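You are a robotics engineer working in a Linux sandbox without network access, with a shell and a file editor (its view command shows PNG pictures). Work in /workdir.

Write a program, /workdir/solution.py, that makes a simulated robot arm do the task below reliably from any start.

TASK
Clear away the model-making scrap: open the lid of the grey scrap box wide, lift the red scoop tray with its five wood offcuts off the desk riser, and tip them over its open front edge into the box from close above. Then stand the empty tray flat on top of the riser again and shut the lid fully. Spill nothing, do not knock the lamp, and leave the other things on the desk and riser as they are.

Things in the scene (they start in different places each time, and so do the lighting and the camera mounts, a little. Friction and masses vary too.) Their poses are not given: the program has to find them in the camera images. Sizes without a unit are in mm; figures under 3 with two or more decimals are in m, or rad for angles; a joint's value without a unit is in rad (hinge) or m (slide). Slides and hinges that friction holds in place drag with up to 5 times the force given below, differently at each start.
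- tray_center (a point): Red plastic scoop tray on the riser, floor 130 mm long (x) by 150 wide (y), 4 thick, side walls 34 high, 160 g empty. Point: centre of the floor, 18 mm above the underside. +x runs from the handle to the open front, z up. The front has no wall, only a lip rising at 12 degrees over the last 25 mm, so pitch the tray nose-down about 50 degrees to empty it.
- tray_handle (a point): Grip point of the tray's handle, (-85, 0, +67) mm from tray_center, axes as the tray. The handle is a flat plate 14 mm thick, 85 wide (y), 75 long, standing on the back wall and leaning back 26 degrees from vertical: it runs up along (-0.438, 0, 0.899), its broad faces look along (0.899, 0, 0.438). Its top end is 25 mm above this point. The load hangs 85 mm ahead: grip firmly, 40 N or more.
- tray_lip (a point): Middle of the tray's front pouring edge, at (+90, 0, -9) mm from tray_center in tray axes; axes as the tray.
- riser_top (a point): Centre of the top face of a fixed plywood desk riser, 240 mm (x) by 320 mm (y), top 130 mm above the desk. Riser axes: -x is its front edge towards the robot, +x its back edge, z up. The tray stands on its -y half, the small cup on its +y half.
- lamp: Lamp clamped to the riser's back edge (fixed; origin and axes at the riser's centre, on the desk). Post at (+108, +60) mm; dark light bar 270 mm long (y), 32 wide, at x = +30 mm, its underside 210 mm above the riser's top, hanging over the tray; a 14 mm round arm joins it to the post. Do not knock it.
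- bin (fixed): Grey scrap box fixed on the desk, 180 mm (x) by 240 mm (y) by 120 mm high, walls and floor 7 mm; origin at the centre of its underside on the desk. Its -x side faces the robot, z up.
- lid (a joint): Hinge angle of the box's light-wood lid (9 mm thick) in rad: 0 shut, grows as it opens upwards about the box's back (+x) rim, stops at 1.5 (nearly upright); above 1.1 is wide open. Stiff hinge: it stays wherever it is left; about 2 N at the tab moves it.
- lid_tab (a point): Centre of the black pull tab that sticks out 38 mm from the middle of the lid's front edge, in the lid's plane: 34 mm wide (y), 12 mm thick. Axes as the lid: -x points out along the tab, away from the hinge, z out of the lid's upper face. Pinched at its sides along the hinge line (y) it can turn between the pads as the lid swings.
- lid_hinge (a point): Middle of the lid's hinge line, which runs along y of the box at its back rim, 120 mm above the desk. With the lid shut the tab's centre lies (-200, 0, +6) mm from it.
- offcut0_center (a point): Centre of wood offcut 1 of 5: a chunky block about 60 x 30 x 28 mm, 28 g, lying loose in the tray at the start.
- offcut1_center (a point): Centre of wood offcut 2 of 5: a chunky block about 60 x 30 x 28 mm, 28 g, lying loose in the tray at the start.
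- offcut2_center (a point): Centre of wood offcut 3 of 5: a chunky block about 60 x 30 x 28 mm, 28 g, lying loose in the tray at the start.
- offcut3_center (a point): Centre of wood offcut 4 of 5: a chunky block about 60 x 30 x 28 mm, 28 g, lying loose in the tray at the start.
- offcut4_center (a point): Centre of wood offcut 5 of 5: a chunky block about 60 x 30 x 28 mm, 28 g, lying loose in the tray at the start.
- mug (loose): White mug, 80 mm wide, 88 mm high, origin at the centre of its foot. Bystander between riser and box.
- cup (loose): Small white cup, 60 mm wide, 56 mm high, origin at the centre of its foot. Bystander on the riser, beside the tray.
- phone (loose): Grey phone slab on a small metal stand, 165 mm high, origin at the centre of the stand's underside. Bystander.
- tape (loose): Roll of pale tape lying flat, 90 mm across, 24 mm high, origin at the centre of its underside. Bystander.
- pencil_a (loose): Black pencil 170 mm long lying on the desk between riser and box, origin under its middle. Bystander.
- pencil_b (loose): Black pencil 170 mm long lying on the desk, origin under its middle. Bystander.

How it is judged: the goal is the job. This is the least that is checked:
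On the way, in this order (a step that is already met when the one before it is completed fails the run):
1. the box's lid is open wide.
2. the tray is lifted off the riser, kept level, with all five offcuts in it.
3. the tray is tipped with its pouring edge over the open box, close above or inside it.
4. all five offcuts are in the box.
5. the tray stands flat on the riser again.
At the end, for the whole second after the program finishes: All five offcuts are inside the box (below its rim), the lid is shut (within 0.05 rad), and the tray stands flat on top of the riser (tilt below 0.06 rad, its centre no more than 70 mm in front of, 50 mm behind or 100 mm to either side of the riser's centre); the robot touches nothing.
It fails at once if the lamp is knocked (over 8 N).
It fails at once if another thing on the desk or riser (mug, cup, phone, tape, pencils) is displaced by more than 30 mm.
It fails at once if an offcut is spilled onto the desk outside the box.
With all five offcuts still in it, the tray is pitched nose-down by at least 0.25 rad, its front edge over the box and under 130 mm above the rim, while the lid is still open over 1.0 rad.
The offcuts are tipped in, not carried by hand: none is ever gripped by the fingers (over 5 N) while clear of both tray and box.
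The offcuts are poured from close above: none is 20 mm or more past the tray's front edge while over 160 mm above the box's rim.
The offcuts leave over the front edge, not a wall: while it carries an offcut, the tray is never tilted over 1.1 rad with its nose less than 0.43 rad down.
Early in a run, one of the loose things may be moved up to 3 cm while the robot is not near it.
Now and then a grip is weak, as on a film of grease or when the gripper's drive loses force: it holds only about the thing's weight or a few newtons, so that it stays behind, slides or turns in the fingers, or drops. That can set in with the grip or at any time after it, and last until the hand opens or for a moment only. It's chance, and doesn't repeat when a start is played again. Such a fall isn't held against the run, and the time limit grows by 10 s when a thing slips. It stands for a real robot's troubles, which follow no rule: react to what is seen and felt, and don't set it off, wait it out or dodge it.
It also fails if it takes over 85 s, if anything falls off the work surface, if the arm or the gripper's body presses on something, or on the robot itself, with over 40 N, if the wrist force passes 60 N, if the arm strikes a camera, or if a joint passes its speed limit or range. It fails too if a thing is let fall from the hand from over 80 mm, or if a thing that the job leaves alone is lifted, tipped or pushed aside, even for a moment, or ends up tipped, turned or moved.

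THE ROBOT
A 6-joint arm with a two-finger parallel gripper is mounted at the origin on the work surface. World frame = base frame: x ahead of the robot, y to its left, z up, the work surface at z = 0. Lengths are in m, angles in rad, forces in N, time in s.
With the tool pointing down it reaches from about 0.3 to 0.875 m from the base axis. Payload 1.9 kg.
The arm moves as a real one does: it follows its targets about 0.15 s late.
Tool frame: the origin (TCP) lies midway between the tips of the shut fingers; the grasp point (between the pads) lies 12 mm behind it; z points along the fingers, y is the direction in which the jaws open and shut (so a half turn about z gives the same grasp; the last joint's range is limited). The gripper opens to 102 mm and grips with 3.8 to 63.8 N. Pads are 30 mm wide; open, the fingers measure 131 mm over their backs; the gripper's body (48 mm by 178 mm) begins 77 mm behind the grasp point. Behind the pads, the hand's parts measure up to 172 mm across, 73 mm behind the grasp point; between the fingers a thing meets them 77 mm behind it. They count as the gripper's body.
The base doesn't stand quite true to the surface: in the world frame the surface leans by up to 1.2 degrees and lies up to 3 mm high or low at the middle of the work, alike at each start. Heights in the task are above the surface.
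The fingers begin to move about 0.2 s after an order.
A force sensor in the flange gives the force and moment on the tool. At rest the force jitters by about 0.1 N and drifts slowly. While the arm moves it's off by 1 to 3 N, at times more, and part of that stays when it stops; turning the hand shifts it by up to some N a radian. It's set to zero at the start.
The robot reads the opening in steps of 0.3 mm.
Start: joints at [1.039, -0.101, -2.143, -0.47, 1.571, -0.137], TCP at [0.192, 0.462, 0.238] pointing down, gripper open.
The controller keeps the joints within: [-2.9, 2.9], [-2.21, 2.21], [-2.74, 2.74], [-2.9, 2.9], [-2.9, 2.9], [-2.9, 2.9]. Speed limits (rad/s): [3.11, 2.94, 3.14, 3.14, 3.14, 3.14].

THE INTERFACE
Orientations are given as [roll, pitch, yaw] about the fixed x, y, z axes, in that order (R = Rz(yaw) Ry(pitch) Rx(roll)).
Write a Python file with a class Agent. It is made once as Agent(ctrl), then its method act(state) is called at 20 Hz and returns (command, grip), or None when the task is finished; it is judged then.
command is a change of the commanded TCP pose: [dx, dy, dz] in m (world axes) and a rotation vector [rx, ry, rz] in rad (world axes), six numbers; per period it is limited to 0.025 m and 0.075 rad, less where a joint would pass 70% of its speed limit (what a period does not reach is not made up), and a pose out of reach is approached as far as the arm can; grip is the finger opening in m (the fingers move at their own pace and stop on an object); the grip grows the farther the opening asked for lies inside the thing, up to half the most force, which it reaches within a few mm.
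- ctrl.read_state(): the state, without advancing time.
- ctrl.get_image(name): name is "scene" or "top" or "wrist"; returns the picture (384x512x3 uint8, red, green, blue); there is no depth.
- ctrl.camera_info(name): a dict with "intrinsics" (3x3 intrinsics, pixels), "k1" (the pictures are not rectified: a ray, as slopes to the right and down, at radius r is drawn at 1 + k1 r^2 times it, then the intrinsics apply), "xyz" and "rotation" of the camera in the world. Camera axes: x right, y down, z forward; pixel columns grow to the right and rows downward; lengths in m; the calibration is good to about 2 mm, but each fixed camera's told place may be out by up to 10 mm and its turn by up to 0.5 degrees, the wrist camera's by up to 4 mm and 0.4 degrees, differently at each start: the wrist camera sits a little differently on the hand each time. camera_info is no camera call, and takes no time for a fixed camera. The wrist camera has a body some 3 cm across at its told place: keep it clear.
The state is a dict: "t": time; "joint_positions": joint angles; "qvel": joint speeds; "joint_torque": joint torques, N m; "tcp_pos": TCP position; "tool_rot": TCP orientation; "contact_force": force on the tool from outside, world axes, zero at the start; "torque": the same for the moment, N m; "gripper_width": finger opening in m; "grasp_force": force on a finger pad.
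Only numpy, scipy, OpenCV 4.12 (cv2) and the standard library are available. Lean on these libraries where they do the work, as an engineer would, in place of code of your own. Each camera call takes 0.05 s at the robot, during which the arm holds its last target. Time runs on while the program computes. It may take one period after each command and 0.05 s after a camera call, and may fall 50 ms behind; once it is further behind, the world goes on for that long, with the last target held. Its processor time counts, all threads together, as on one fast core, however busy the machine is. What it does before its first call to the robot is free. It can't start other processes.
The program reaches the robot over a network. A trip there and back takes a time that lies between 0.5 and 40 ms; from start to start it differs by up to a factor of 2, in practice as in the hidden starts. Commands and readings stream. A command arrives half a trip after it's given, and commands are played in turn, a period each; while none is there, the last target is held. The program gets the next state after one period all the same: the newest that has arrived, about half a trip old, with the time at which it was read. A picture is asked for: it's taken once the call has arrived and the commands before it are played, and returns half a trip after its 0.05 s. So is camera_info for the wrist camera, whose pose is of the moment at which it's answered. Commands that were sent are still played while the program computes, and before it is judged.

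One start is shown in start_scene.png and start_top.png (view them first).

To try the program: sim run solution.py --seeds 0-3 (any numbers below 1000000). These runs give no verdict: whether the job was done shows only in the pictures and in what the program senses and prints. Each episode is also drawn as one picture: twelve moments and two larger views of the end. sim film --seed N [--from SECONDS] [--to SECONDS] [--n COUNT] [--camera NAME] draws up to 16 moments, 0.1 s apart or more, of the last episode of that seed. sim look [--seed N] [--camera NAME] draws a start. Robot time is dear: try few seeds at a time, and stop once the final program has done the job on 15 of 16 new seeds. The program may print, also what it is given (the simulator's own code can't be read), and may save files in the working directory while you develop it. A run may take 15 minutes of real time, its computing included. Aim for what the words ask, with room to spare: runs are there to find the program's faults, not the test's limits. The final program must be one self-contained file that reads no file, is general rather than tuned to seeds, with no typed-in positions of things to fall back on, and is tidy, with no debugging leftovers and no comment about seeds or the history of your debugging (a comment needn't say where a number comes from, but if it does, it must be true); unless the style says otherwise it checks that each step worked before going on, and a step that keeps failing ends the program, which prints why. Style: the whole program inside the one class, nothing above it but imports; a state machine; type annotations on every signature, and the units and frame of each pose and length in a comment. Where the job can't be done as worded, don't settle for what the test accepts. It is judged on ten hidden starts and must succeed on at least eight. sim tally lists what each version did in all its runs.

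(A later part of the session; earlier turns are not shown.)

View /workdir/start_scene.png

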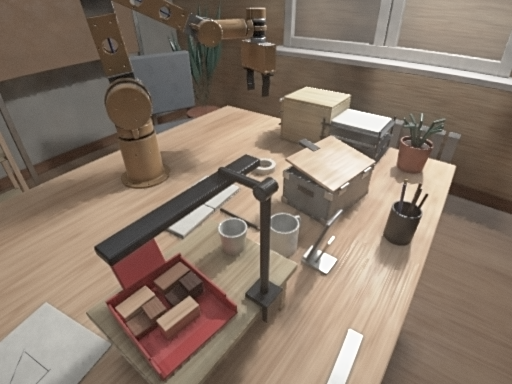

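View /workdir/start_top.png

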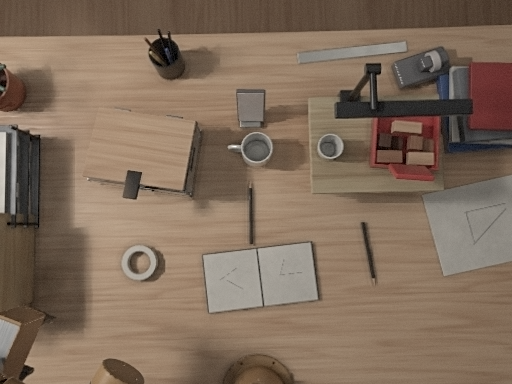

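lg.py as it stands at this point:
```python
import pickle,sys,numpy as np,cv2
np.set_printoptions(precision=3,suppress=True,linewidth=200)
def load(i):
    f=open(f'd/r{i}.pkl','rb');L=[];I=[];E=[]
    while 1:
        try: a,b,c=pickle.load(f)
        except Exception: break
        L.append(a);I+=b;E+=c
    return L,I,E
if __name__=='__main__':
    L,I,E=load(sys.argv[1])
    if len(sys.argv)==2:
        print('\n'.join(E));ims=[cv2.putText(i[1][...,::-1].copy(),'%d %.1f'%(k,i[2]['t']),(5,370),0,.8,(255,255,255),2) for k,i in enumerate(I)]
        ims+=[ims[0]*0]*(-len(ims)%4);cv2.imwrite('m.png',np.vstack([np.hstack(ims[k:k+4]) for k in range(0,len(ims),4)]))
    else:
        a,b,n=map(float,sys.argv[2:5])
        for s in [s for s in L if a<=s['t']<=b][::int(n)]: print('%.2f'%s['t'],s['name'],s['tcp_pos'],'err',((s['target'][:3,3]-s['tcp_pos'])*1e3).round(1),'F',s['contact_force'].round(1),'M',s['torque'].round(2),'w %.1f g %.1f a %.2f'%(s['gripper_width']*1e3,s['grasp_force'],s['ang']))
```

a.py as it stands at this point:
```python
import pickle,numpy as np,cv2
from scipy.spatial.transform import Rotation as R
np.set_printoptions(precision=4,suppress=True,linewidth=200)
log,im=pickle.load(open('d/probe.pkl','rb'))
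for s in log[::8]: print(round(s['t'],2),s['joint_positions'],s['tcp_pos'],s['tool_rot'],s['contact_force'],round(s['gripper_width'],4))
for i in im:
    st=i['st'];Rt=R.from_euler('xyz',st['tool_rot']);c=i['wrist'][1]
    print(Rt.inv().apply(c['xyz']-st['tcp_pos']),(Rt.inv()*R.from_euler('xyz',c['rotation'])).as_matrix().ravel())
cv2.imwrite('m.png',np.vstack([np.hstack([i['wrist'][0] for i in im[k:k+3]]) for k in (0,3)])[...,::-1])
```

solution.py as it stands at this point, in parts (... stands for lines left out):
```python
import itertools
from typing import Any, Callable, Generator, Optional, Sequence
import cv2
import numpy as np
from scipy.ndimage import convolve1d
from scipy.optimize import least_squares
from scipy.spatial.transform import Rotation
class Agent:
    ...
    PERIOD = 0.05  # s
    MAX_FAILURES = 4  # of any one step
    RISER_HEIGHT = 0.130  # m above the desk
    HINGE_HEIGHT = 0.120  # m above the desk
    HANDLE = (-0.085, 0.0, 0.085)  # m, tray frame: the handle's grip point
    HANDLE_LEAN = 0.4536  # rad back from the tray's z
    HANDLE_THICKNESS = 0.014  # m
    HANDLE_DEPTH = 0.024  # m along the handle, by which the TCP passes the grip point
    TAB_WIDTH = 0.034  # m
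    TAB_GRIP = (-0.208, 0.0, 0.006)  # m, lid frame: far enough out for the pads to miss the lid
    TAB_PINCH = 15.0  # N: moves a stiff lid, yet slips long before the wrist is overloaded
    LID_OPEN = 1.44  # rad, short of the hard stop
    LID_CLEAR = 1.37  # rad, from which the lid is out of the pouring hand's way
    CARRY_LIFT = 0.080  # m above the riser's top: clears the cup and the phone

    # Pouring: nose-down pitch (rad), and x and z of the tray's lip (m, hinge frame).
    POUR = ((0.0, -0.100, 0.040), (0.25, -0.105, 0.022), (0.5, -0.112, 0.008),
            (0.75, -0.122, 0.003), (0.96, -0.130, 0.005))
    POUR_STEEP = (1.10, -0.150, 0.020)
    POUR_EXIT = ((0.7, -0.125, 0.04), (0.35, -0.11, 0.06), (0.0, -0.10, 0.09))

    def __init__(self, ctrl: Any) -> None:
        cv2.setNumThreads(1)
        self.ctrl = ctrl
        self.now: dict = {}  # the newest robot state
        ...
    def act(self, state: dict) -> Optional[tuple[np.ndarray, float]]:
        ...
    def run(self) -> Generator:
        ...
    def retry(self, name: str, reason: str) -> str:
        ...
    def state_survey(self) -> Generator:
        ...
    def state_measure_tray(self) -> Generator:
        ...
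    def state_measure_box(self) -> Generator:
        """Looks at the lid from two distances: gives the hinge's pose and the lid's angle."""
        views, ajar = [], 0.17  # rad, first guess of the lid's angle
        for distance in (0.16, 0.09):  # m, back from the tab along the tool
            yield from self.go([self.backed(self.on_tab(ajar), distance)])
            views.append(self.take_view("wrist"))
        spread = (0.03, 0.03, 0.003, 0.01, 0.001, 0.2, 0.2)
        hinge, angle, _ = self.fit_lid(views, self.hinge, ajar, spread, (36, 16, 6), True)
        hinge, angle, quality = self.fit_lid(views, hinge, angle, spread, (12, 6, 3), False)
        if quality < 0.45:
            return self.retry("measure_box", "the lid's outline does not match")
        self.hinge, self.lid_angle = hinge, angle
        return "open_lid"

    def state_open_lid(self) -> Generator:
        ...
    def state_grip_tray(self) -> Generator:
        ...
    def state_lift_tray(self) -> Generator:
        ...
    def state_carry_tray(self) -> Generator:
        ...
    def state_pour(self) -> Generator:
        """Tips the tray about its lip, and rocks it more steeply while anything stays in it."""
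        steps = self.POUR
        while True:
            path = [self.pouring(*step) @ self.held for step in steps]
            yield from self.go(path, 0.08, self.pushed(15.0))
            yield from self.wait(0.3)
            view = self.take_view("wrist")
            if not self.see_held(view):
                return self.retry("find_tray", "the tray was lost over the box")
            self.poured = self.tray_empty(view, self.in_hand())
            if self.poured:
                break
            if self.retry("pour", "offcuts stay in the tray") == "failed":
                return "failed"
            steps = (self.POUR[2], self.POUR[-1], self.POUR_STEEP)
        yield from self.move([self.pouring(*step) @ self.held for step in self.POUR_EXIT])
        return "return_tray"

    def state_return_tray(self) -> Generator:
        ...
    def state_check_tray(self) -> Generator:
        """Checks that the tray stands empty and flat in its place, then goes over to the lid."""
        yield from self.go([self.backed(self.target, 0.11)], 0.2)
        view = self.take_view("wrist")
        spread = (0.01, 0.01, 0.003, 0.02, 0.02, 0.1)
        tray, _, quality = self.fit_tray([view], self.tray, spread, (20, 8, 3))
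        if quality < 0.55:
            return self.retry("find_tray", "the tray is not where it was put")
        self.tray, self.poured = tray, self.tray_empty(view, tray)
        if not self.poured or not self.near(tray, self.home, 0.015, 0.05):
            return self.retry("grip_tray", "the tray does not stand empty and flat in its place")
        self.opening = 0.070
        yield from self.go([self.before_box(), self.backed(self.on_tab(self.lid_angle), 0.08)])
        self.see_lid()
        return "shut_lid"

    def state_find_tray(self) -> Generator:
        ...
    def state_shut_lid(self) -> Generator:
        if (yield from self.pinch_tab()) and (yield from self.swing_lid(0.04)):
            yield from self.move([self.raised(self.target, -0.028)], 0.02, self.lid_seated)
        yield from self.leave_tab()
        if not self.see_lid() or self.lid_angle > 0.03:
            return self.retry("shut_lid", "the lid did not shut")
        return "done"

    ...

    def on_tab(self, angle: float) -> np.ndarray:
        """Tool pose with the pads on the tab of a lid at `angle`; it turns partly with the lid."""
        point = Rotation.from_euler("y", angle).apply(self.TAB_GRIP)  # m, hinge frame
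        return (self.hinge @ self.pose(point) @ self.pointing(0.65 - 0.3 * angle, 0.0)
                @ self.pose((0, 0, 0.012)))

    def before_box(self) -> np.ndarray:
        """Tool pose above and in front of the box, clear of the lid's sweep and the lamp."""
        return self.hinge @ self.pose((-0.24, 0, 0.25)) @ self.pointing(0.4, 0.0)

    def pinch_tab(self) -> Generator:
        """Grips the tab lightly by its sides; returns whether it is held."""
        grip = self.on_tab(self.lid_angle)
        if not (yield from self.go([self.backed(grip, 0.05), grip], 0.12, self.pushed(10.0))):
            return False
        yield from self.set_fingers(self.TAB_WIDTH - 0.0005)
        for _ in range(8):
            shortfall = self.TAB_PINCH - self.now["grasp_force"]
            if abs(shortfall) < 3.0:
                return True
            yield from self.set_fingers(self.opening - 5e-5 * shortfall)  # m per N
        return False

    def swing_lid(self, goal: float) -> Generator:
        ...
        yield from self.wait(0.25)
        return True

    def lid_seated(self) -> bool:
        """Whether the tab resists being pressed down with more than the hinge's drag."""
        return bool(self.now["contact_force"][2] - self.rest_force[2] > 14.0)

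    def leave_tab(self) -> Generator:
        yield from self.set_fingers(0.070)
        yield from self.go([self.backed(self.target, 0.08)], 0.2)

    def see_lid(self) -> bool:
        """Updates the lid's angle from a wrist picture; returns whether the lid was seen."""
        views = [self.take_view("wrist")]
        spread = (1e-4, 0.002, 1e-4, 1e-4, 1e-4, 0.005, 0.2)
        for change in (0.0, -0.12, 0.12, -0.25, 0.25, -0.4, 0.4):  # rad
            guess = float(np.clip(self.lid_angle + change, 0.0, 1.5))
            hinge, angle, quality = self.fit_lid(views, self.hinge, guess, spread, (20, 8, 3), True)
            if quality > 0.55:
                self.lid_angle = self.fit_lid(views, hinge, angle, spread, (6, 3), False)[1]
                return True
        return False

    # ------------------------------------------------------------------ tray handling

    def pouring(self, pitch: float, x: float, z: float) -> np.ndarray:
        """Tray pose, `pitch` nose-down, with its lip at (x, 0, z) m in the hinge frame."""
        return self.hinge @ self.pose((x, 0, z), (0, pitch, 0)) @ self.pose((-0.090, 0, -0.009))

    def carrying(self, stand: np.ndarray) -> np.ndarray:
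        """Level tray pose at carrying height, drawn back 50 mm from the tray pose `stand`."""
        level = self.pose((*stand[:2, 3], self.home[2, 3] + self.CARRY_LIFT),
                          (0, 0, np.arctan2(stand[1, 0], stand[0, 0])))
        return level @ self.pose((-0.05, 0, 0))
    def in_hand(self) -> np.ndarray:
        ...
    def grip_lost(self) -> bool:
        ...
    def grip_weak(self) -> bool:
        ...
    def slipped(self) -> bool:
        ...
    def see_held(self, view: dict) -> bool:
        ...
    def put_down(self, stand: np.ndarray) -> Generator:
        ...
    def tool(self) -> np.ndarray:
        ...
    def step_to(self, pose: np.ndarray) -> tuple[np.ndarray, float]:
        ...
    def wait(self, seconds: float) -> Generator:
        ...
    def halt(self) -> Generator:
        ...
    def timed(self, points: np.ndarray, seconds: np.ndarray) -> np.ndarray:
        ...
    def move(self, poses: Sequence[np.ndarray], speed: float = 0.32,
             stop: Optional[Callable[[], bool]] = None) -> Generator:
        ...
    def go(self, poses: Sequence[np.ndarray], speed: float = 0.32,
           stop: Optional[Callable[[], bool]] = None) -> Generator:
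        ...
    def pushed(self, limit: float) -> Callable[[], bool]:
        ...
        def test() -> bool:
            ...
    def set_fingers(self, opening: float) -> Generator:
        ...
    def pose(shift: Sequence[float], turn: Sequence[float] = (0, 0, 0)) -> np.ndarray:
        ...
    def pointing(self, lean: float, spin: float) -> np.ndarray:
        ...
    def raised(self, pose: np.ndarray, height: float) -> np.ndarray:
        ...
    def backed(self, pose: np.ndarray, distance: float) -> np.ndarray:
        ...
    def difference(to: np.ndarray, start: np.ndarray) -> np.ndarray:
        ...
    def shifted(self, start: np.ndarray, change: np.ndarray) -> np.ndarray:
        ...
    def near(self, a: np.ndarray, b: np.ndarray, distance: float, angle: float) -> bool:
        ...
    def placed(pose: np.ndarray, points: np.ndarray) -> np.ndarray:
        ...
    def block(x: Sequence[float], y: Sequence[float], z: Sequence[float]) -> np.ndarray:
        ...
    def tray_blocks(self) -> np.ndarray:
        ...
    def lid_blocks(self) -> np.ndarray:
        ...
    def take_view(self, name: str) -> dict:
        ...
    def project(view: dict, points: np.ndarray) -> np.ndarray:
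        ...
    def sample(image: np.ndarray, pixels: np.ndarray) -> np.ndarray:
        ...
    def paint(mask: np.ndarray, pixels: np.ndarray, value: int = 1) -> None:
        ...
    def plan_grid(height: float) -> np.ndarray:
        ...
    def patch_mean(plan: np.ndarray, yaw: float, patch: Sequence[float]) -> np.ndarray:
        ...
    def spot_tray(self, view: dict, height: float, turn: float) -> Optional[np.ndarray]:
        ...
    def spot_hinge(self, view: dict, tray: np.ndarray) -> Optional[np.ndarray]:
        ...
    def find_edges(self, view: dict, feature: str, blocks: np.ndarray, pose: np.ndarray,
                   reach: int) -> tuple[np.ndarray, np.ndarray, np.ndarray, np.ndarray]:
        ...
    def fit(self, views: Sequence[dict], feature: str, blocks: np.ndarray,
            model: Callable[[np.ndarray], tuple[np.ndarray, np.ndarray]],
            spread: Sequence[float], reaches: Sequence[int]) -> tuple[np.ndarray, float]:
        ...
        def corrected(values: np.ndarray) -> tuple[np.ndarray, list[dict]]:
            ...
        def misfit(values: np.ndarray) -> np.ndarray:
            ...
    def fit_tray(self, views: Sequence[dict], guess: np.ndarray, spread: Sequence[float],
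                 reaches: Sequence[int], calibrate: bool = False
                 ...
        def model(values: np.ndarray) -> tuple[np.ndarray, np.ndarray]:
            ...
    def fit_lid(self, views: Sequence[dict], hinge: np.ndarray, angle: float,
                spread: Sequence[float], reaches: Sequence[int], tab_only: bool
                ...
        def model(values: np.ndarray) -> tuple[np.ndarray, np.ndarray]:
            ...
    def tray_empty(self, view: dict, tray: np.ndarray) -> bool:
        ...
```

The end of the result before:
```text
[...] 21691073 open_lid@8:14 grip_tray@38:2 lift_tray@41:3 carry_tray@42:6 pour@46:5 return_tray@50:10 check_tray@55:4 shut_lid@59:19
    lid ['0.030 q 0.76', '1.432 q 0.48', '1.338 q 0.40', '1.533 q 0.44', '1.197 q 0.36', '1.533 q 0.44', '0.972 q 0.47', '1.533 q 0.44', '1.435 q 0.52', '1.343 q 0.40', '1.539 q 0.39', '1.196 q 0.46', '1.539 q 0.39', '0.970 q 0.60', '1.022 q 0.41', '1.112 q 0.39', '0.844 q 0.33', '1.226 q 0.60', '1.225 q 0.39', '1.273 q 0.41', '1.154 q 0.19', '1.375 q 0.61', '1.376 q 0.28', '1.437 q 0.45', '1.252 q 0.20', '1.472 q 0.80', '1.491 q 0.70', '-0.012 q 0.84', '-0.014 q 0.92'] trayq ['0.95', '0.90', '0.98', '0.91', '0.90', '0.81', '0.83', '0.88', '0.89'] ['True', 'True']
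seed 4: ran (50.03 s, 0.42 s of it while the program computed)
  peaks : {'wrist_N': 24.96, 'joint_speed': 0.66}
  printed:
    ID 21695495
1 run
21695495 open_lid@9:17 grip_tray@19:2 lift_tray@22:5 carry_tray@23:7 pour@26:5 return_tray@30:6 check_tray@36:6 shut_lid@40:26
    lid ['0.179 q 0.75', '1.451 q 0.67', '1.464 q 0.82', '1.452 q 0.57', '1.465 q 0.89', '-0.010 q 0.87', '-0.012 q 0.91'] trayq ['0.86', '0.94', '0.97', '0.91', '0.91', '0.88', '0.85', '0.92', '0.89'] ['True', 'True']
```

```bash
cd /workdir; python3 lg.py 21691073 10 14.5 3;python3 lg.py 21691074 46 52.5 3; python3 lg.py 21691073 | grep -E "lid im (4|5)"; python3 -c "
from lg import *
o=[]
for i,ks in (('21691073',(5,6,8)),('21691074',(5,14)),('21695495',(5,))):
    I=load(i)[1];o+=[cv2.resize(I[k][1][100:330,40:430,::-1],None,fx=2.5,fy=2.5,interpolation=cv2.INTER_CUBIC) for k in ks]
cv2.imwrite('m.png',np.vstack([np.hstack(o[k:k+2]) for k in (0,2,4)]))"
```

View /workdir/m.png

```text
10.00 open_lid [ 0.499 -0.246  0.126] err [ 0.4 -0.2 -0.8] F [-2.3 -1.1 -0.1] M [ 0.11  0.5  -0.03] w 69.9 g 0.0 a 0.03
10.15 open_lid [ 0.499 -0.246  0.126] err [ 0.1 -0.  -1. ] F [-2.1 -1.2 -0.7] M [ 0.11  0.49 -0.02] w 69.9 g 0.0 a 0.03
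10.30 open_lid [ 0.499 -0.246  0.126] err [ 0.1 -0.2 -0.5] F [-1.8 -1.3 -0.8] M [ 0.1   0.5  -0.03] w 55.9 g 0.0 a 0.03
10.45 open_lid [ 0.499 -0.246  0.126] err [ 0.1 -0.3 -0.2] F [-2.4 -0.6 -0.6] M [0.24 0.51 0.1 ] w 34.6 g 0.7 a 0.03
10.60 open_lid [ 0.499 -0.246  0.126] err [ 0.  -0.5 -0.2] F [-7.4  1.8  1.3] M [0.56 1.04 0.43] w 34.0 g 18.6 a 0.03
10.75 open_lid [ 0.499 -0.246  0.126] err [ 0.  -0.5 -0.2] F [-7.1  1.9  0.7] M [0.56 1.04 0.43] w 34.0 g 18.6 a 0.03
10.90 open_lid [ 0.499 -0.246  0.126] err [ 0.  -0.5 -0.2] F [-6.8  1.9  1.1] M [0.57 1.02 0.41] w 34.0 g 12.4 a 0.03
11.05 open_lid [ 0.499 -0.246  0.126] err [-0.  -0.5  0.5] F [-6.8  1.9  0.9] M [0.57 1.02 0.41] w 34.0 g 12.4 a 0.03
11.20 open_lid [ 0.499 -0.246  0.126] err [ 0.3 -0.5  7.3] F [-5.3  1.9  0.1] M [0.54 0.91 0.41] w 34.0 g 12.5 a 0.03
11.35 open_lid [ 0.499 -0.246  0.128] err [ 2.2 -0.9 20.1] F [ 3.  -0.7 -6.1] M [-0.01  0.28  0.31] w 34.0 g 12.8 a 0.04
11.50 open_lid [ 0.5   -0.246  0.139] err [ 4.6 -1.5 25.3] F [-3.5  2.4 -6.2] M [0.67 1.44 0.36] w 34.0 g 12.8 a 0.10
11.65 open_lid [ 0.503 -0.246  0.156] err [ 6.6 -2.  24.7] F [-1.6  0.9 -5.8] M [0.54 1.17 0.26] w 34.0 g 12.5 a 0.18
11.80 open_lid [ 0.507 -0.247  0.173] err [ 8.5 -2.5 23.9] F [-4.7  3.4 -3.8] M [0.77 1.45 0.34] w 34.0 g 12.5 a 0.26
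11.95 open_lid [ 0.512 -0.247  0.189] err [10.4 -3.  23.3] F [-5.3  4.4 -2.1] M [0.99 1.62 0.4 ] w 34.0 g 12.5 a 0.35
12.10 open_lid [ 0.519 -0.249  0.204] err [12.1 -3.3 22.4] F [-6.6  5.7 -3.9] M [1.13 1.62 0.4 ] w 34.0 g 12.6 a 0.43
12.25 open_lid [ 0.527 -0.25   0.219] err [13.7 -3.6 21.3] F [-4.7  4.6 -3.7] M [1.12 1.49 0.35] w 34.0 g 12.7 a 0.51
12.40 open_lid [ 0.536 -0.251  0.233] err [15.3 -3.9 20.1] F [-6.2  5.8 -2. ] M [1.16 1.47 0.31] w 34.0 g 12.8 a 0.59
12.55 open_lid [ 0.546 -0.253  0.247] err [16.7 -4.3 18.8] F [-5.8  4.1 -2.9] M [1.19 1.41 0.28] w 34.0 g 12.9 a 0.68
12.70 open_lid [ 0.557 -0.255  0.259] err [18.  -4.6 17.3] F [-6.   4.3 -0.8] M [1.25 1.38 0.24] w 34.0 g 13.1 a 0.76
12.85 open_lid [ 0.569 -0.257  0.27 ] err [19.6 -4.9 15.8] F [-2.5  5.1 -5.1] M [0.96 1.02 0.11] w 34.0 g 13.4 a 0.84
13.00 open_lid [ 0.583 -0.259  0.281] err [20.8 -5.2 13.9] F [-3.7  3.8 -5.1] M [1.05 1.11 0.1 ] w 34.0 g 13.5 a 0.92
13.15 open_lid [ 0.597 -0.262  0.29 ] err [21.6 -5.3 11.9] F [-3.6  4.5 -2.9] M [1.1  1.16 0.09] w 34.0 g 13.6 a 1.01
13.30 open_lid [ 0.611 -0.264  0.298] err [22.4 -5.4 10. ] F [-5.4  6.  -2.7] M [1.12 1.16 0.06] w 34.0 g 13.8 a 1.09
13.45 open_lid [ 0.627 -0.267  0.305] err [23.  -5.6  8. ] F [-5.9  4.7 -2.8] M [1.07 1.15 0.02] w 34.0 g 13.9 a 1.17
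13.60 open_lid [ 0.643 -0.269  0.31 ] err [23.1 -5.6  6. ] F [-5.6  3.9 -3. ] M [ 1.05  1.15 -0.  ] w 34.0 g 14.1 a 1.25
13.75 open_lid [ 0.658 -0.272  0.314] err [17.7 -4.7  3.5] F [-4.7  4.4 -3. ] M [ 1.04  1.13 -0.03] w 34.0 g 14.3 a 1.34
13.90 open_lid [ 0.671 -0.274  0.316] err [ 7.  -2.8  1.6] F [-4.5  4.9  0.1] M [ 0.96  1.07 -0.06] w 34.0 g 14.3 a 1.40
14.05 open_lid [ 0.677 -0.275  0.317] err [ 1.6 -1.8  1. ] F [-4.9  4.5 -0.5] M [ 0.91  1.07 -0.07] w 34.0 g 14.3 a 1.44
14.20 open_lid [ 0.678 -0.276  0.317] err [ 0.9 -1.7  0.9] F [-5.2  4.2 -2.3] M [ 0.88  1.14 -0.06] w 34.0 g 14.4 a 1.44
14.35 open_lid [ 0.678 -0.276  0.317] err [ 0.9 -1.7  0.9] F [-5.2  4.4 -2.5] M [ 0.88  1.13 -0.04] w 34.0 g 14.4 a 1.44
14.50 open_lid [ 0.678 -0.276  0.317] err [ 0.9 -1.4  0.6] F [-2.4 -1.7 -0.3] M [-0.    0.21 -0.02] w 37.3 g 0.0 a 1.44
46.02 shut_lid [0.68  0.308 0.313] err [ 0.2 -0.1  0.2] F [-5.4 -0.2 -0.7] M [ 0.01  0.2  -0.03] w 43.0 g 0.0 a 1.45
46.17 shut_lid [0.68  0.308 0.312] err [ 0.3 -0.6  0.3] F [-4.2  3.4 -0.7] M [ 0.55 -0.08  0.  ] w 34.0 g 10.0 a 1.45
46.32 shut_lid [0.68  0.308 0.312] err [ 0.3 -0.6  0.3] F [-4.9  3.2 -0.1] M [ 0.45  0.11 -0.04] w 34.0 g 18.4 a 1.45
46.47 shut_lid [0.68  0.308 0.312] err [ 0.3 -0.6  0.3] F [-5.   3.5  0.6] M [ 0.45  0.11 -0.04] w 34.0 g 18.4 a 1.45
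46.62 shut_lid [0.68  0.308 0.312] err [ 0.3 -0.6  0.3] F [-4.7  2.9 -0.2] M [ 0.49  0.1  -0.02] w 34.0 g 12.8 a 1.45
46.77 shut_lid [0.68  0.308 0.312] err [-1.6 -0.5  0.2] F [-4.9  3.2  0.1] M [ 0.49  0.08 -0.02] w 34.0 g 12.8 a 1.45
46.92 shut_lid [0.679 0.308 0.312] err [-11.1   0.1  -0.8] F [-2.4  7.2  3.8] M [ 1.19 -0.38  0.15] w 34.0 g 13.2 a 1.45
47.07 shut_lid [0.673 0.308 0.312] err [-20.9   1.   -3. ] F [-1.8  8.   3.6] M [ 1.21 -0.73  0.43] w 34.0 g 13.2 a 1.42
47.22 shut_lid [0.659 0.309 0.31 ] err [-23.4   1.4  -5.3] F [-3.   5.5  3.4] M [ 0.85 -0.6   0.35] w 34.0 g 12.8 a 1.35
47.37 shut_lid [0.643 0.309 0.306] err [-23.2   1.5  -7.5] F [-1.9  3.6  3. ] M [ 0.5  -0.52  0.27] w 34.0 g 12.6 a 1.27
47.52 shut_lid [0.627 0.31  0.301] err [-22.7   1.4  -9.6] F [-1.6  3.2  3. ] M [ 0.33 -0.46  0.22] w 34.0 g 12.6 a 1.19
47.67 shut_lid [0.612 0.31  0.295] err [-22.    1.4 -11.6] F [-3.8  2.2  3.9] M [ 0.22 -0.38  0.19] w 34.0 g 12.6 a 1.11
47.82 shut_lid [0.597 0.311 0.287] err [-21.1   1.4 -13.6] F [-3.6  1.4  4.3] M [ 0.11 -0.3   0.16] w 34.0 g 12.7 a 1.03
47.97 shut_lid [0.583 0.311 0.279] err [-20.1   1.4 -15.4] F [-5.   1.5  4.4] M [-0.04 -0.16  0.1 ] w 34.0 g 12.7 a 0.95
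48.12 shut_lid [0.57  0.311 0.269] err [-18.9   1.3 -16.9] F [-6.6 -0.2  5.8] M [-0.19 -0.03  0.03] w 34.0 g 12.8 a 0.86
48.27 shut_lid [0.557 0.312 0.257] err [-17.2   1.3 -18.2] F [-2.1  2.   0.4] M [ 0.2  -0.47  0.19] w 34.0 g 12.8 a 0.78
48.42 shut_lid [0.545 0.312 0.245] err [-15.7   1.2 -19.6] F [-3.8  2.7  1. ] M [ 0.08 -0.35  0.13] w 34.0 g 12.9 a 0.70
48.57 shut_lid [0.535 0.312 0.232] err [-14.2   1.2 -21. ] F [-5.5  0.   2.8] M [-0.12 -0.1   0.01] w 34.0 g 13.0 a 0.62
48.72 shut_lid [0.526 0.313 0.218] err [-12.5   1.1 -22.1] F [-7.4 -0.1  2.9] M [-0.27  0.12 -0.1 ] w 34.0 g 13.0 a 0.54
48.87 shut_lid [0.517 0.313 0.203] err [-10.7   1.  -22.9] F [-7.6  0.6  4.5] M [-0.33  0.22 -0.17] w 34.0 g 13.1 a 0.45
49.02 shut_lid [0.51  0.313 0.188] err [ -8.9   1.  -23.4] F [-6.7 -0.4  2.4] M [-0.31  0.16 -0.2 ] w 34.0 g 13.1 a 0.37
49.17 shut_lid [0.505 0.313 0.172] err [ -7.    0.9 -23.9] F [-6.5 -0.   2.1] M [-0.29  0.07 -0.2 ] w 34.0 g 13.0 a 0.29
49.32 shut_lid [0.501 0.313 0.155] err [ -5.    0.9 -22.9] F [-5.3 -0.1  1.2] M [-0.24 -0.03 -0.21] w 34.0 g 13.0 a 0.20
49.47 shut_lid [0.498 0.313 0.139] err [ -2.6   1.1 -14.7] F [ 3.1  4.4 -0.7] M [ 0.51 -1.43  0.28] w 34.0 g 12.8 a 0.12
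49.62 shut_lid [0.496 0.313 0.126] err [-0.5  1.6 -3.6] F [3.7 5.4 0.2] M [ 0.68 -1.64  0.38] w 34.0 g 12.7 a 0.06
49.77 shut_lid [0.496 0.313 0.122] err [-0.3  1.6  0.4] F [-2.1  1.8  1.2] M [ 0.19 -0.62  0.02] w 34.0 g 12.7 a 0.04
49.92 shut_lid [0.496 0.313 0.122] err [-0.3  1.6  0.5] F [-1.2 -0.8 -1.3] M [-0.18 -0.34 -0.29] w 34.0 g 12.7 a 0.04
50.07 shut_lid [0.496 0.313 0.122] err [-0.3  1.6 -0.2] F [-0.7 -2.8 -2.1] M [-0.46 -0.34 -0.56] w 34.0 g 12.8 a 0.04
50.22 shut_lid [0.496 0.313 0.122] err [-0.3  1.5 -2.5] F [-4.8 -5.4  1.1] M [-0.89 -0.01 -0.88] w 34.0 g 12.9 a 0.04
50.37 shut_lid [0.496 0.313 0.121] err [-0.3  1.5 -3.9] F [-6.  -6.3  2.3] M [-1.27 -0.06 -1.05] w 34.0 g 13.0 a 0.04
50.52 shut_lid [0.496 0.313 0.118] err [-0.1  1.5 -4. ] F [-6.4 -6.5  2.3] M [-1.26  0.01 -1.07] w 34.0 g 13.0 a 0.04
50.67 shut_lid [0.496 0.313 0.117] err [-0.1 -0.   0.2] F [-20.8 -12.3  18.7] M [-2.15  0.65 -1.88] w 34.0 g 13.1 a 0.04
50.82 shut_lid [0.496 0.313 0.117] err [-0.2  0.   0.2] F [-9.  -7.8  5.6] M [-1.31  0.29 -1.16] w 34.0 g 12.6 a 0.04
50.97 shut_lid [0.496 0.313 0.116] err [ 0.3 -0.8  0.7] F [-5.3 -0.1 -0.7] M [ 0.    0.5  -0.04] w 48.3 g 0.0 a 0.04
51.12 shut_lid [0.496 0.313 0.116] err [ 0.3 -0.5  0.7] F [-5.6  0.4 -1.6] M [ 0.02  0.51 -0.03] w 68.9 g 0.0 a 0.04
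51.27 shut_lid [0.496 0.313 0.116] err [ 0.2 -0.4  0.7] F [-6.   0.3 -1.5] M [ 0.02  0.51 -0.03] w 69.9 g 0.0 a 0.04
51.42 shut_lid [0.496 0.313 0.117] err [-3.9 -0.   6.3] F [-5.2  0.5 -1.4] M [ 0.03  0.51 -0.03] w 69.9 g 0.0 a 0.04
51.57 shut_lid [0.493 0.312 0.119] err [-15.1   1.5  22.4] F [-5.2 -0.4 -2.3] M [ 0.03  0.52 -0.04] w 69.9 g 0.0 a 0.04
51.72 shut_lid [0.483 0.312 0.132] err [-22.1   1.9  32.3] F [-5.   0.7 -2.2] M [ 0.03  0.53 -0.02] w 69.9 g 0.0 a 0.04
51.87 shut_lid [0.468 0.314 0.155] err [-17.4   1.   23.6] F [-5.1 -0.9 -0.6] M [ 0.03  0.52 -0.03] w 69.9 g 0.0 a 0.04
52.02 shut_lid [0.455 0.315 0.175] err [-6.5 -0.5  5.9] F [-7.  -1.3 -0.5] M [ 0.03  0.52 -0.04] w 69.9 g 0.0 a 0.04
52.17 shut_lid [0.45  0.316 0.182] err [-1.2 -0.7 -0.9] F [-6.  -0.  -1.4] M [ 0.04  0.51 -0.02] w 69.9 g 0.0 a 0.04
52.32 shut_lid [0.448 0.315 0.18 ] err [-0.1  0.1  1. ] F [-5.5 -0.2 -1.8] M [ 0.03  0.52 -0.04] w 69.9 g 0.0 a -0.03
8.36   lid im 4 [ 0.6994 -0.2833  0.1212  0.0001 -0.     -0.1827] ang 0.007 q 1.00
8.36   lid im 4 [ 0.6966 -0.283   0.1228  0.0014 -0.0001 -0.1844] ang 0.030 q 0.76
15.90   lid im 5 [ 0.6971 -0.2806  0.1228  0.0014 -0.0001 -0.1839] ang 1.432 q 0.48
15.90   lid im 5 [ 0.6977 -0.2772  0.1228  0.0014 -0.0001 -0.1848] ang 1.338 q 0.40
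15.90   lid im 5 [ 0.6966 -0.283   0.1228  0.0014 -0.0001 -0.1842] ang 1.533 q 0.44
15.90   lid im 5 [ 0.6945 -0.2945  0.1227  0.0014 -0.0001 -0.1845] ang 1.197 q 0.36
15.90   lid im 5 [ 0.6966 -0.283   0.1228  0.0014 -0.0001 -0.1842] ang 1.533 q 0.44
15.90   lid im 5 [ 0.6943 -0.2957  0.1227  0.0014 -0.0001 -0.1843] ang 0.972 q 0.47
15.90   lid im 5 [ 0.6966 -0.283   0.1228  0.0014 -0.0001 -0.1842] ang 1.533 q 0.44
```

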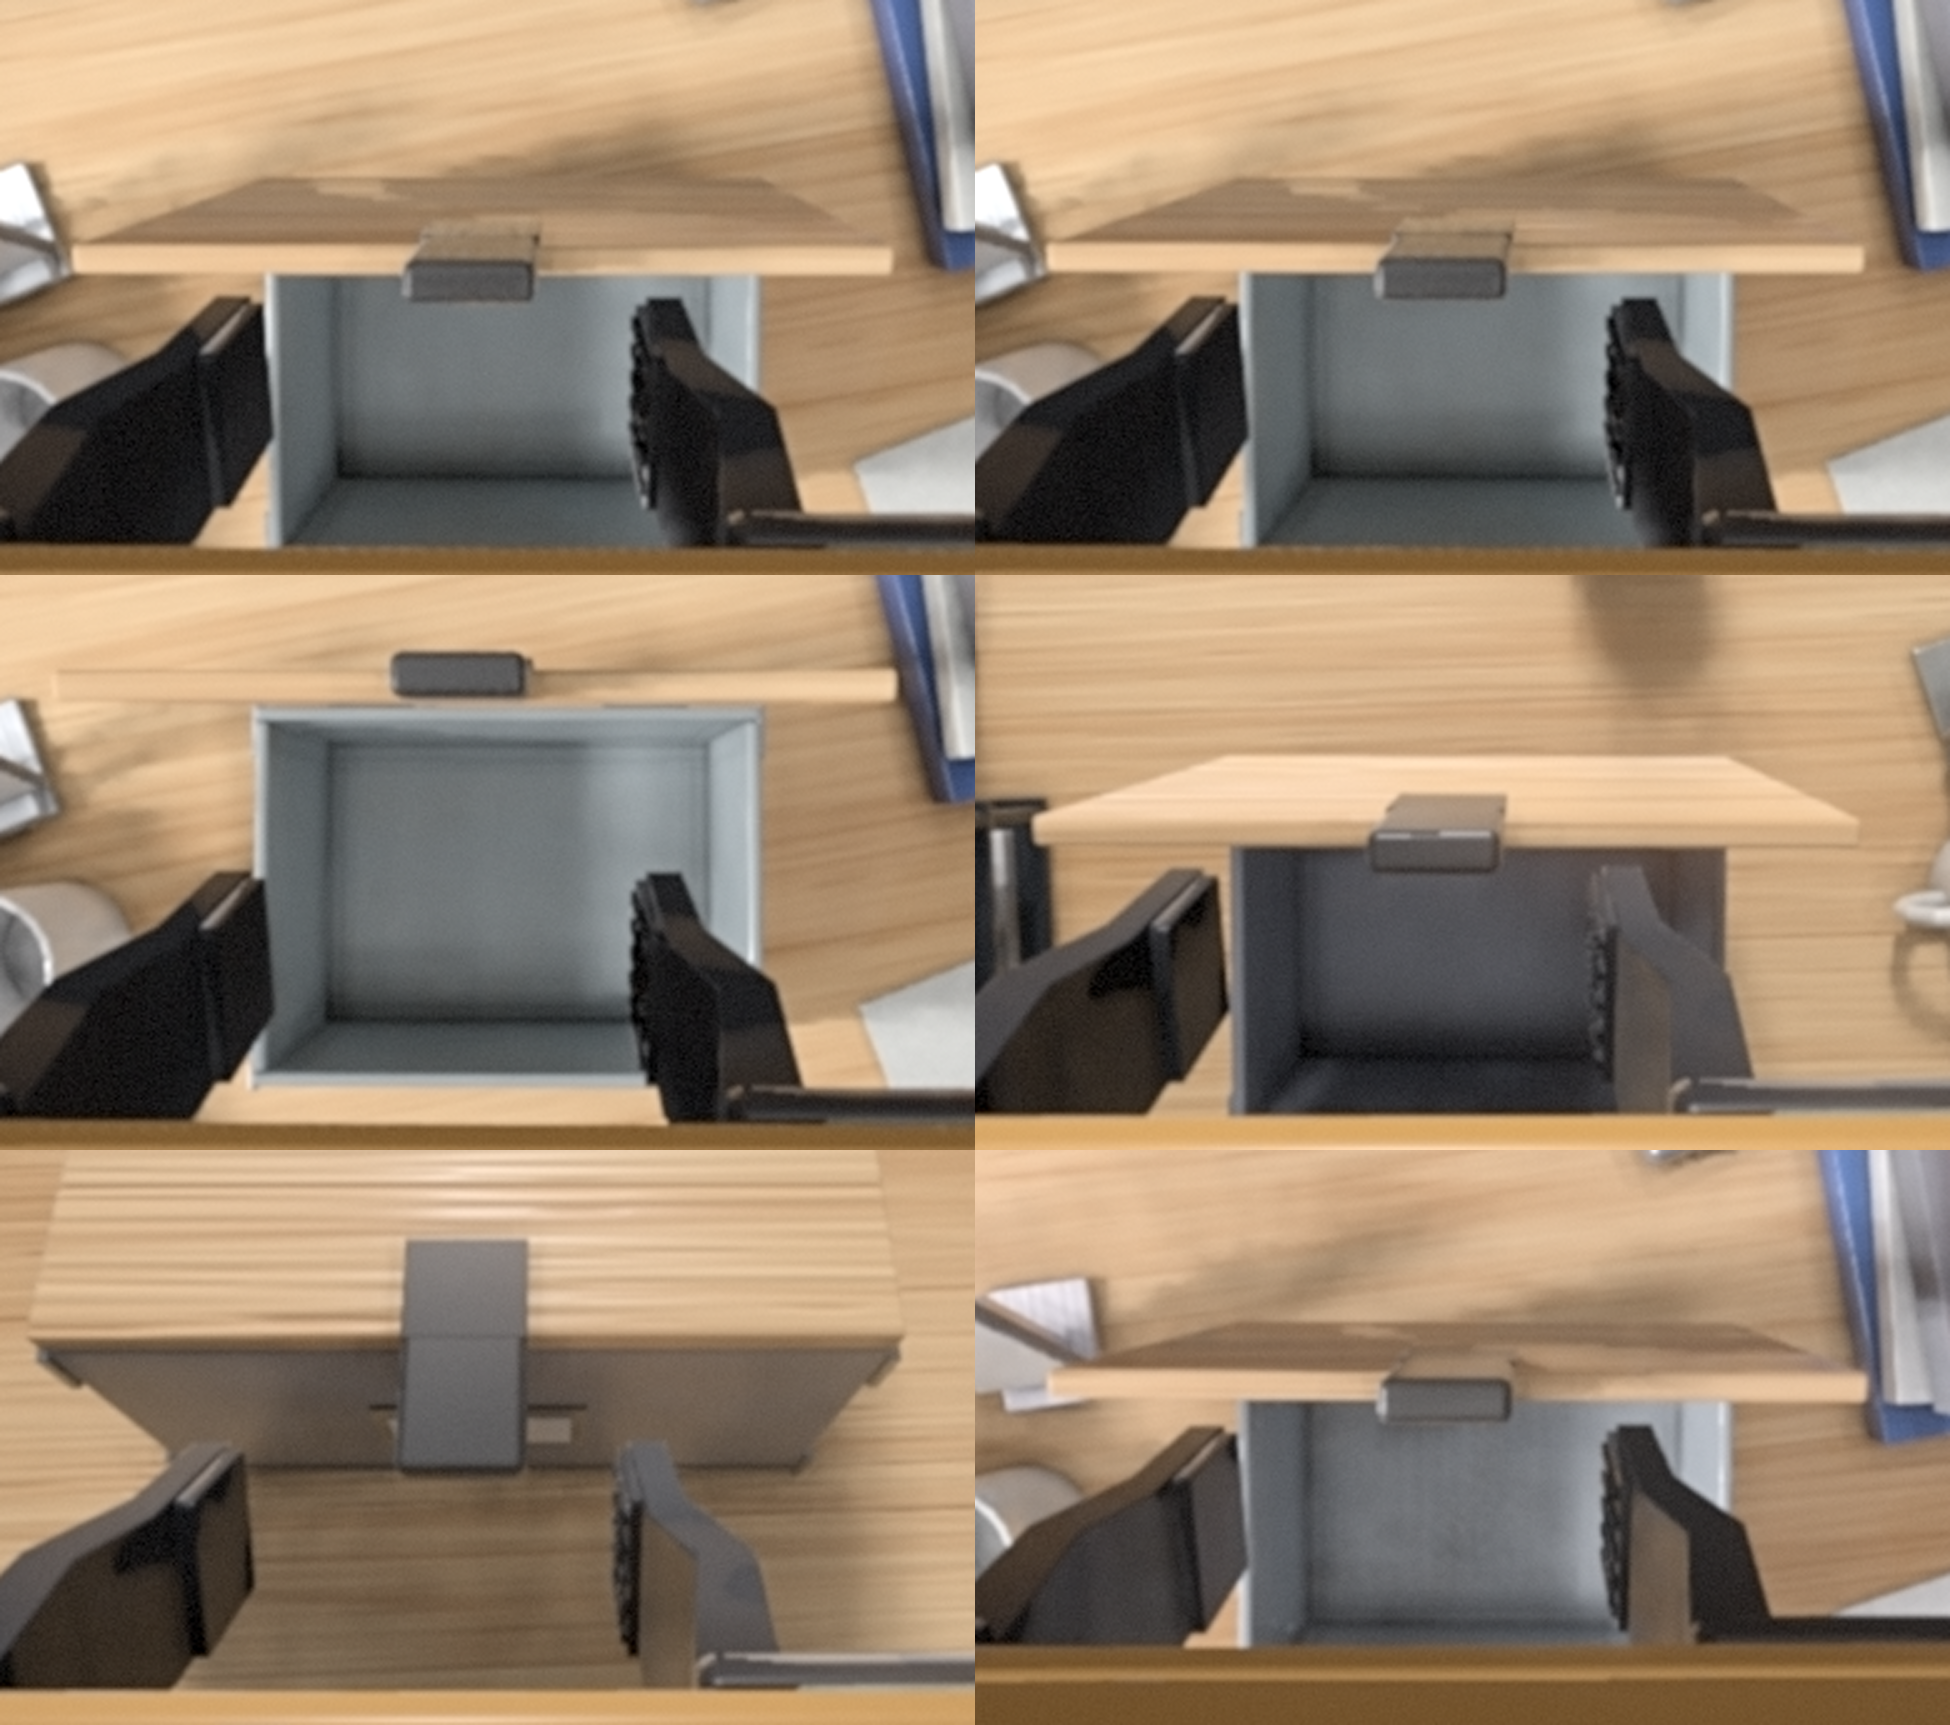

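```bash
cd /workdir; python3 - <<'E'
s=open('solution.py').read()
def sub(a,b,new):
    global s
    i=s.index(a);j=s.index(b,i);s=s[:i]+new+s[j:]
sub("    def leave_tab","    # ------------------------------------------------------------------ tray handling",'''    def leave_tab(self) -> Generator:
        yield from self.set_fingers(0.070)
        yield from self.go([self.backed(self.target, 0.04), self.facing_tab(self.lid_angle)], 0.2)

    def see_lid(self) -> bool:
        """Updates the lid's angle from a wrist picture; returns whether the lid was seen."""
        views = [self.take_view("wrist")]
        # The hinge's x is left free for a flat lid, whose angle shows in its apparent size.
        spread = (1e-4 + 0.002 * np.cos(self.lid_angle) ** 2, 0.001, 1e-4, 1e-3, 1e-4, 0.005, 0.1)
        best, found = 0.9, None
        for change in sorted(np.linspace(-0.6, 0.6, 21), key=abs):  # rad
            guess = self.lid_angle + change
            if best < 1.5 and -0.05 < guess < 1.55:
                hinge, angle, whole = self.fit_lid(views, self.hinge, guess, spread, (12, 5, 3), False)
                _, _, tab = self.fit_lid(views, hinge, angle, (3e-4,) * 7, (3,), True)
                if whole + tab > best:
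                    best, found = whole + tab, angle
        if found is not None:
            self.lid_angle = found
        return found is not None

''')
s=s.replace("self.pointing(0.65 - 0.3 * angle, 0.0)","self.pointing(0.55 - 0.25 * angle, 0.0)")
s=s.replace("    def before_box",'''    def facing_tab(self, angle: float, distance: float = 0.08) -> np.ndarray:
        """Tool pose `distance` (m) from the tab of a lid at `angle`, with the lid in view."""
        point = Rotation.from_euler("y", angle).apply(self.TAB_GRIP)  # m, hinge frame
        return self.backed(self.hinge @ self.pose(point) @ self.pointing(0.55, 0.0), distance)

    def before_box''')
s=s.replace("for distance in (0.16, 0.09)","for distance in (0.15, 0.08)").replace("self.backed(self.on_tab(ajar), distance)","self.facing_tab(ajar, distance)")
s=s.replace("self.backed(self.on_tab(self.lid_angle), 0.08)","self.facing_tab(self.lid_angle)")
s=s.replace("for step in self.POUR_EXIT])","for step in self.POUR_EXIT], 0.1)").replace("(1.10, -0.150, 0.020)","(1.06, -0.145, 0.015)")
s=s.replace("self.TAB_WIDTH - 0.0005","self.TAB_WIDTH - 0.0004").replace("5e-5 * shortfall","3e-5 * shortfall")
s=s.replace("-0.028)], 0.02, self.lid_seated","-0.028)], 0.015, self.lid_seated")
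open('solution.py','w').write(s)
E
cat > off.py <<'E'
from lg import *
import re,time
from solution import Agent
class C:
    def get_image(s,n): return s.i[1]
    def camera_info(s,n): return s.i[4]
class A(Agent):
    def fit_lid(s,*a):
        r=super().fit_lid(*a);s.r.append(r[1:]);return r
for i in sys.argv[1:]:
    L,I,E=load(i);c=C();a=A(c);E=[e for e in E if ' lid im' in e]
    print(i,'maxq',[(s['name'],round(s['t'],1),s['qvel']) for s in [max(L,key=lambda s:abs(s['qvel']).max())]])
    h=np.array(re.search(r'\[(.*)\]',E[1])[1].split(),float);a.hinge=a.pose(h[:3],h[3:])
    for k in sorted({int(e.split()[3]) for e in E[2:]}):
        c.i=I[k];a.now=I[k][2];a.mount=I[k][3];g=[s['ang'] for s in L if s['t']<a.now['t']][-1];o=''
        for d in (0,.3):
            a.lid_angle=g+(d if g<.5 else -d);a.r=[];t=time.process_time();ok=a.see_lid();r=np.array(a.r);sc=r[::2,1]+r[1::2,1]
            o+=' | %s %.3f best %.2f other %.2f t %.2f'%(ok,a.lid_angle,sc.max(),np.r_[0,sc[abs(r[::2,0]-a.lid_angle)>.03]].max(),time.process_time()-t)
        print('  ',k,'%.2f'%g,o)
E
OMP_NUM_THREADS=1 python3 off.py 21599775 21611470 21611472 21612659 21691074 21691073 21695495
```

```text
21599775 maxq [('measure_tray', 3.7, array([-0.   ,  0.   ,  0.001, -0.001, -0.002,  1.498]))]
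   5 1.47  | True 1.448 best 1.45 other 1.07 t 0.20 | True 1.469 best 1.55 other 1.31 t 0.18
   12 1.43  | True 1.450 best 1.56 other 0.00 t 0.03 | True 1.459 best 1.66 other 1.45 t 0.18
   13 -0.03  | True 0.036 best 1.84 other 0.00 t 0.02 | True 0.035 best 1.91 other 0.41 t 0.08
21611470 maxq [('return_tray', 29.1, array([-0.348, -0.482, -1.512, -2.148,  0.596, -0.246]))]
   5 1.50  | True 1.480 best 1.24 other 1.00 t 0.19 | True 1.400 best 1.57 other 0.76 t 0.09
   12 1.43  | True 1.349 best 1.24 other 1.15 t 0.20 | True 1.347 best 1.20 other 1.15 t 0.26
   13 0.03  | True 0.087 best 1.70 other 0.00 t 0.02 | True 0.087 best 1.70 other 0.27 t 0.11
   14 0.03  | True -0.002 best 1.70 other 0.00 t 0.02 | True -0.002 best 1.71 other 0.29 t 0.14
21611472 maxq [('return_tray', 28.9, array([-0.563, -0.561, -1.33 , -1.568,  0.996, -0.52 ]))]
   5 1.50  | True 1.489 best 1.60 other 0.00 t 0.02 | True 1.489 best 1.51 other 1.28 t 0.15
   12 1.44  | True 1.360 best 1.51 other 1.29 t 0.07 | True 1.360 best 1.51 other 1.02 t 0.08
   13 0.03  | True 0.000 best 1.74 other 0.00 t 0.02 | True 0.001 best 1.67 other 0.63 t 0.17
21612659 maxq [('return_tray', 29.0, array([-0.426, -0.433, -1.465, -2.063,  0.754, -0.301]))]
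   5 1.50  | True 1.394 best 1.65 other 1.27 t 0.08 | True 1.394 best 1.67 other 0.97 t 0.09
   12 1.43  | True 1.358 best 1.45 other 1.31 t 0.21 | True 1.355 best 1.49 other 1.30 t 0.28
   13 0.03  | True 0.040 best 1.86 other 0.00 t 0.02 | True 0.040 best 1.86 other 0.65 t 0.12
21691074 maxq [('pour', 33.4, array([ 0.405, -0.309, -1.36 , -2.069, -0.723,  0.299]))]
   5 1.44  | True 1.455 best 1.69 other 0.00 t 0.02 | True 1.454 best 1.76 other 1.31 t 0.15
   13 1.45  | True 1.454 best 1.62 other 0.00 t 0.02 | True 1.454 best 1.61 other 1.42 t 0.14
   14 0.04  | True -0.004 best 1.54 other 0.00 t 0.02 | True -0.005 best 1.54 other 0.53 t 0.15
21691073 maxq [('pour', 49.4, array([-0.362, -0.493, -1.516, -2.139,  0.608, -0.262]))]
   5 1.44  | True 1.442 best 1.10 other 0.80 t 0.20 | True 1.442 best 1.14 other 0.81 t 0.28
   6 1.44  | True 1.446 best 1.20 other 0.75 t 0.20 | True 1.446 best 1.16 other 0.80 t 0.28
   7 1.02  | True 1.275 best 1.24 other 0.96 t 0.36 | True 1.275 best 1.27 other 0.79 t 0.38
   8 1.23  | True 1.428 best 1.20 other 1.18 t 0.33 | True 1.469 best 1.20 other 1.19 t 0.39
   16 1.38  | True 1.492 best 1.44 other 1.19 t 0.25 | True 1.492 best 1.44 other 1.19 t 0.34
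   17 0.04  | True -0.013 best 1.76 other 0.00 t 0.02 | True -0.013 best 1.71 other 0.32 t 0.16
21695495 maxq [('pour', 30.1, array([-0.431, -0.453, -1.468, -2.056,  0.74 , -0.318]))]
   5 1.44  | True 1.464 best 1.34 other 1.18 t 0.23 | True 1.464 best 1.34 other 1.19 t 0.31
   13 1.46  | True 1.465 best 1.50 other 0.00 t 0.02 | True 1.465 best 1.50 other 1.15 t 0.18
   14 0.04  | True -0.013 best 1.78 other 0.00 t 0.02 | True -0.013 best 1.78 other 0.42 t 0.15
```

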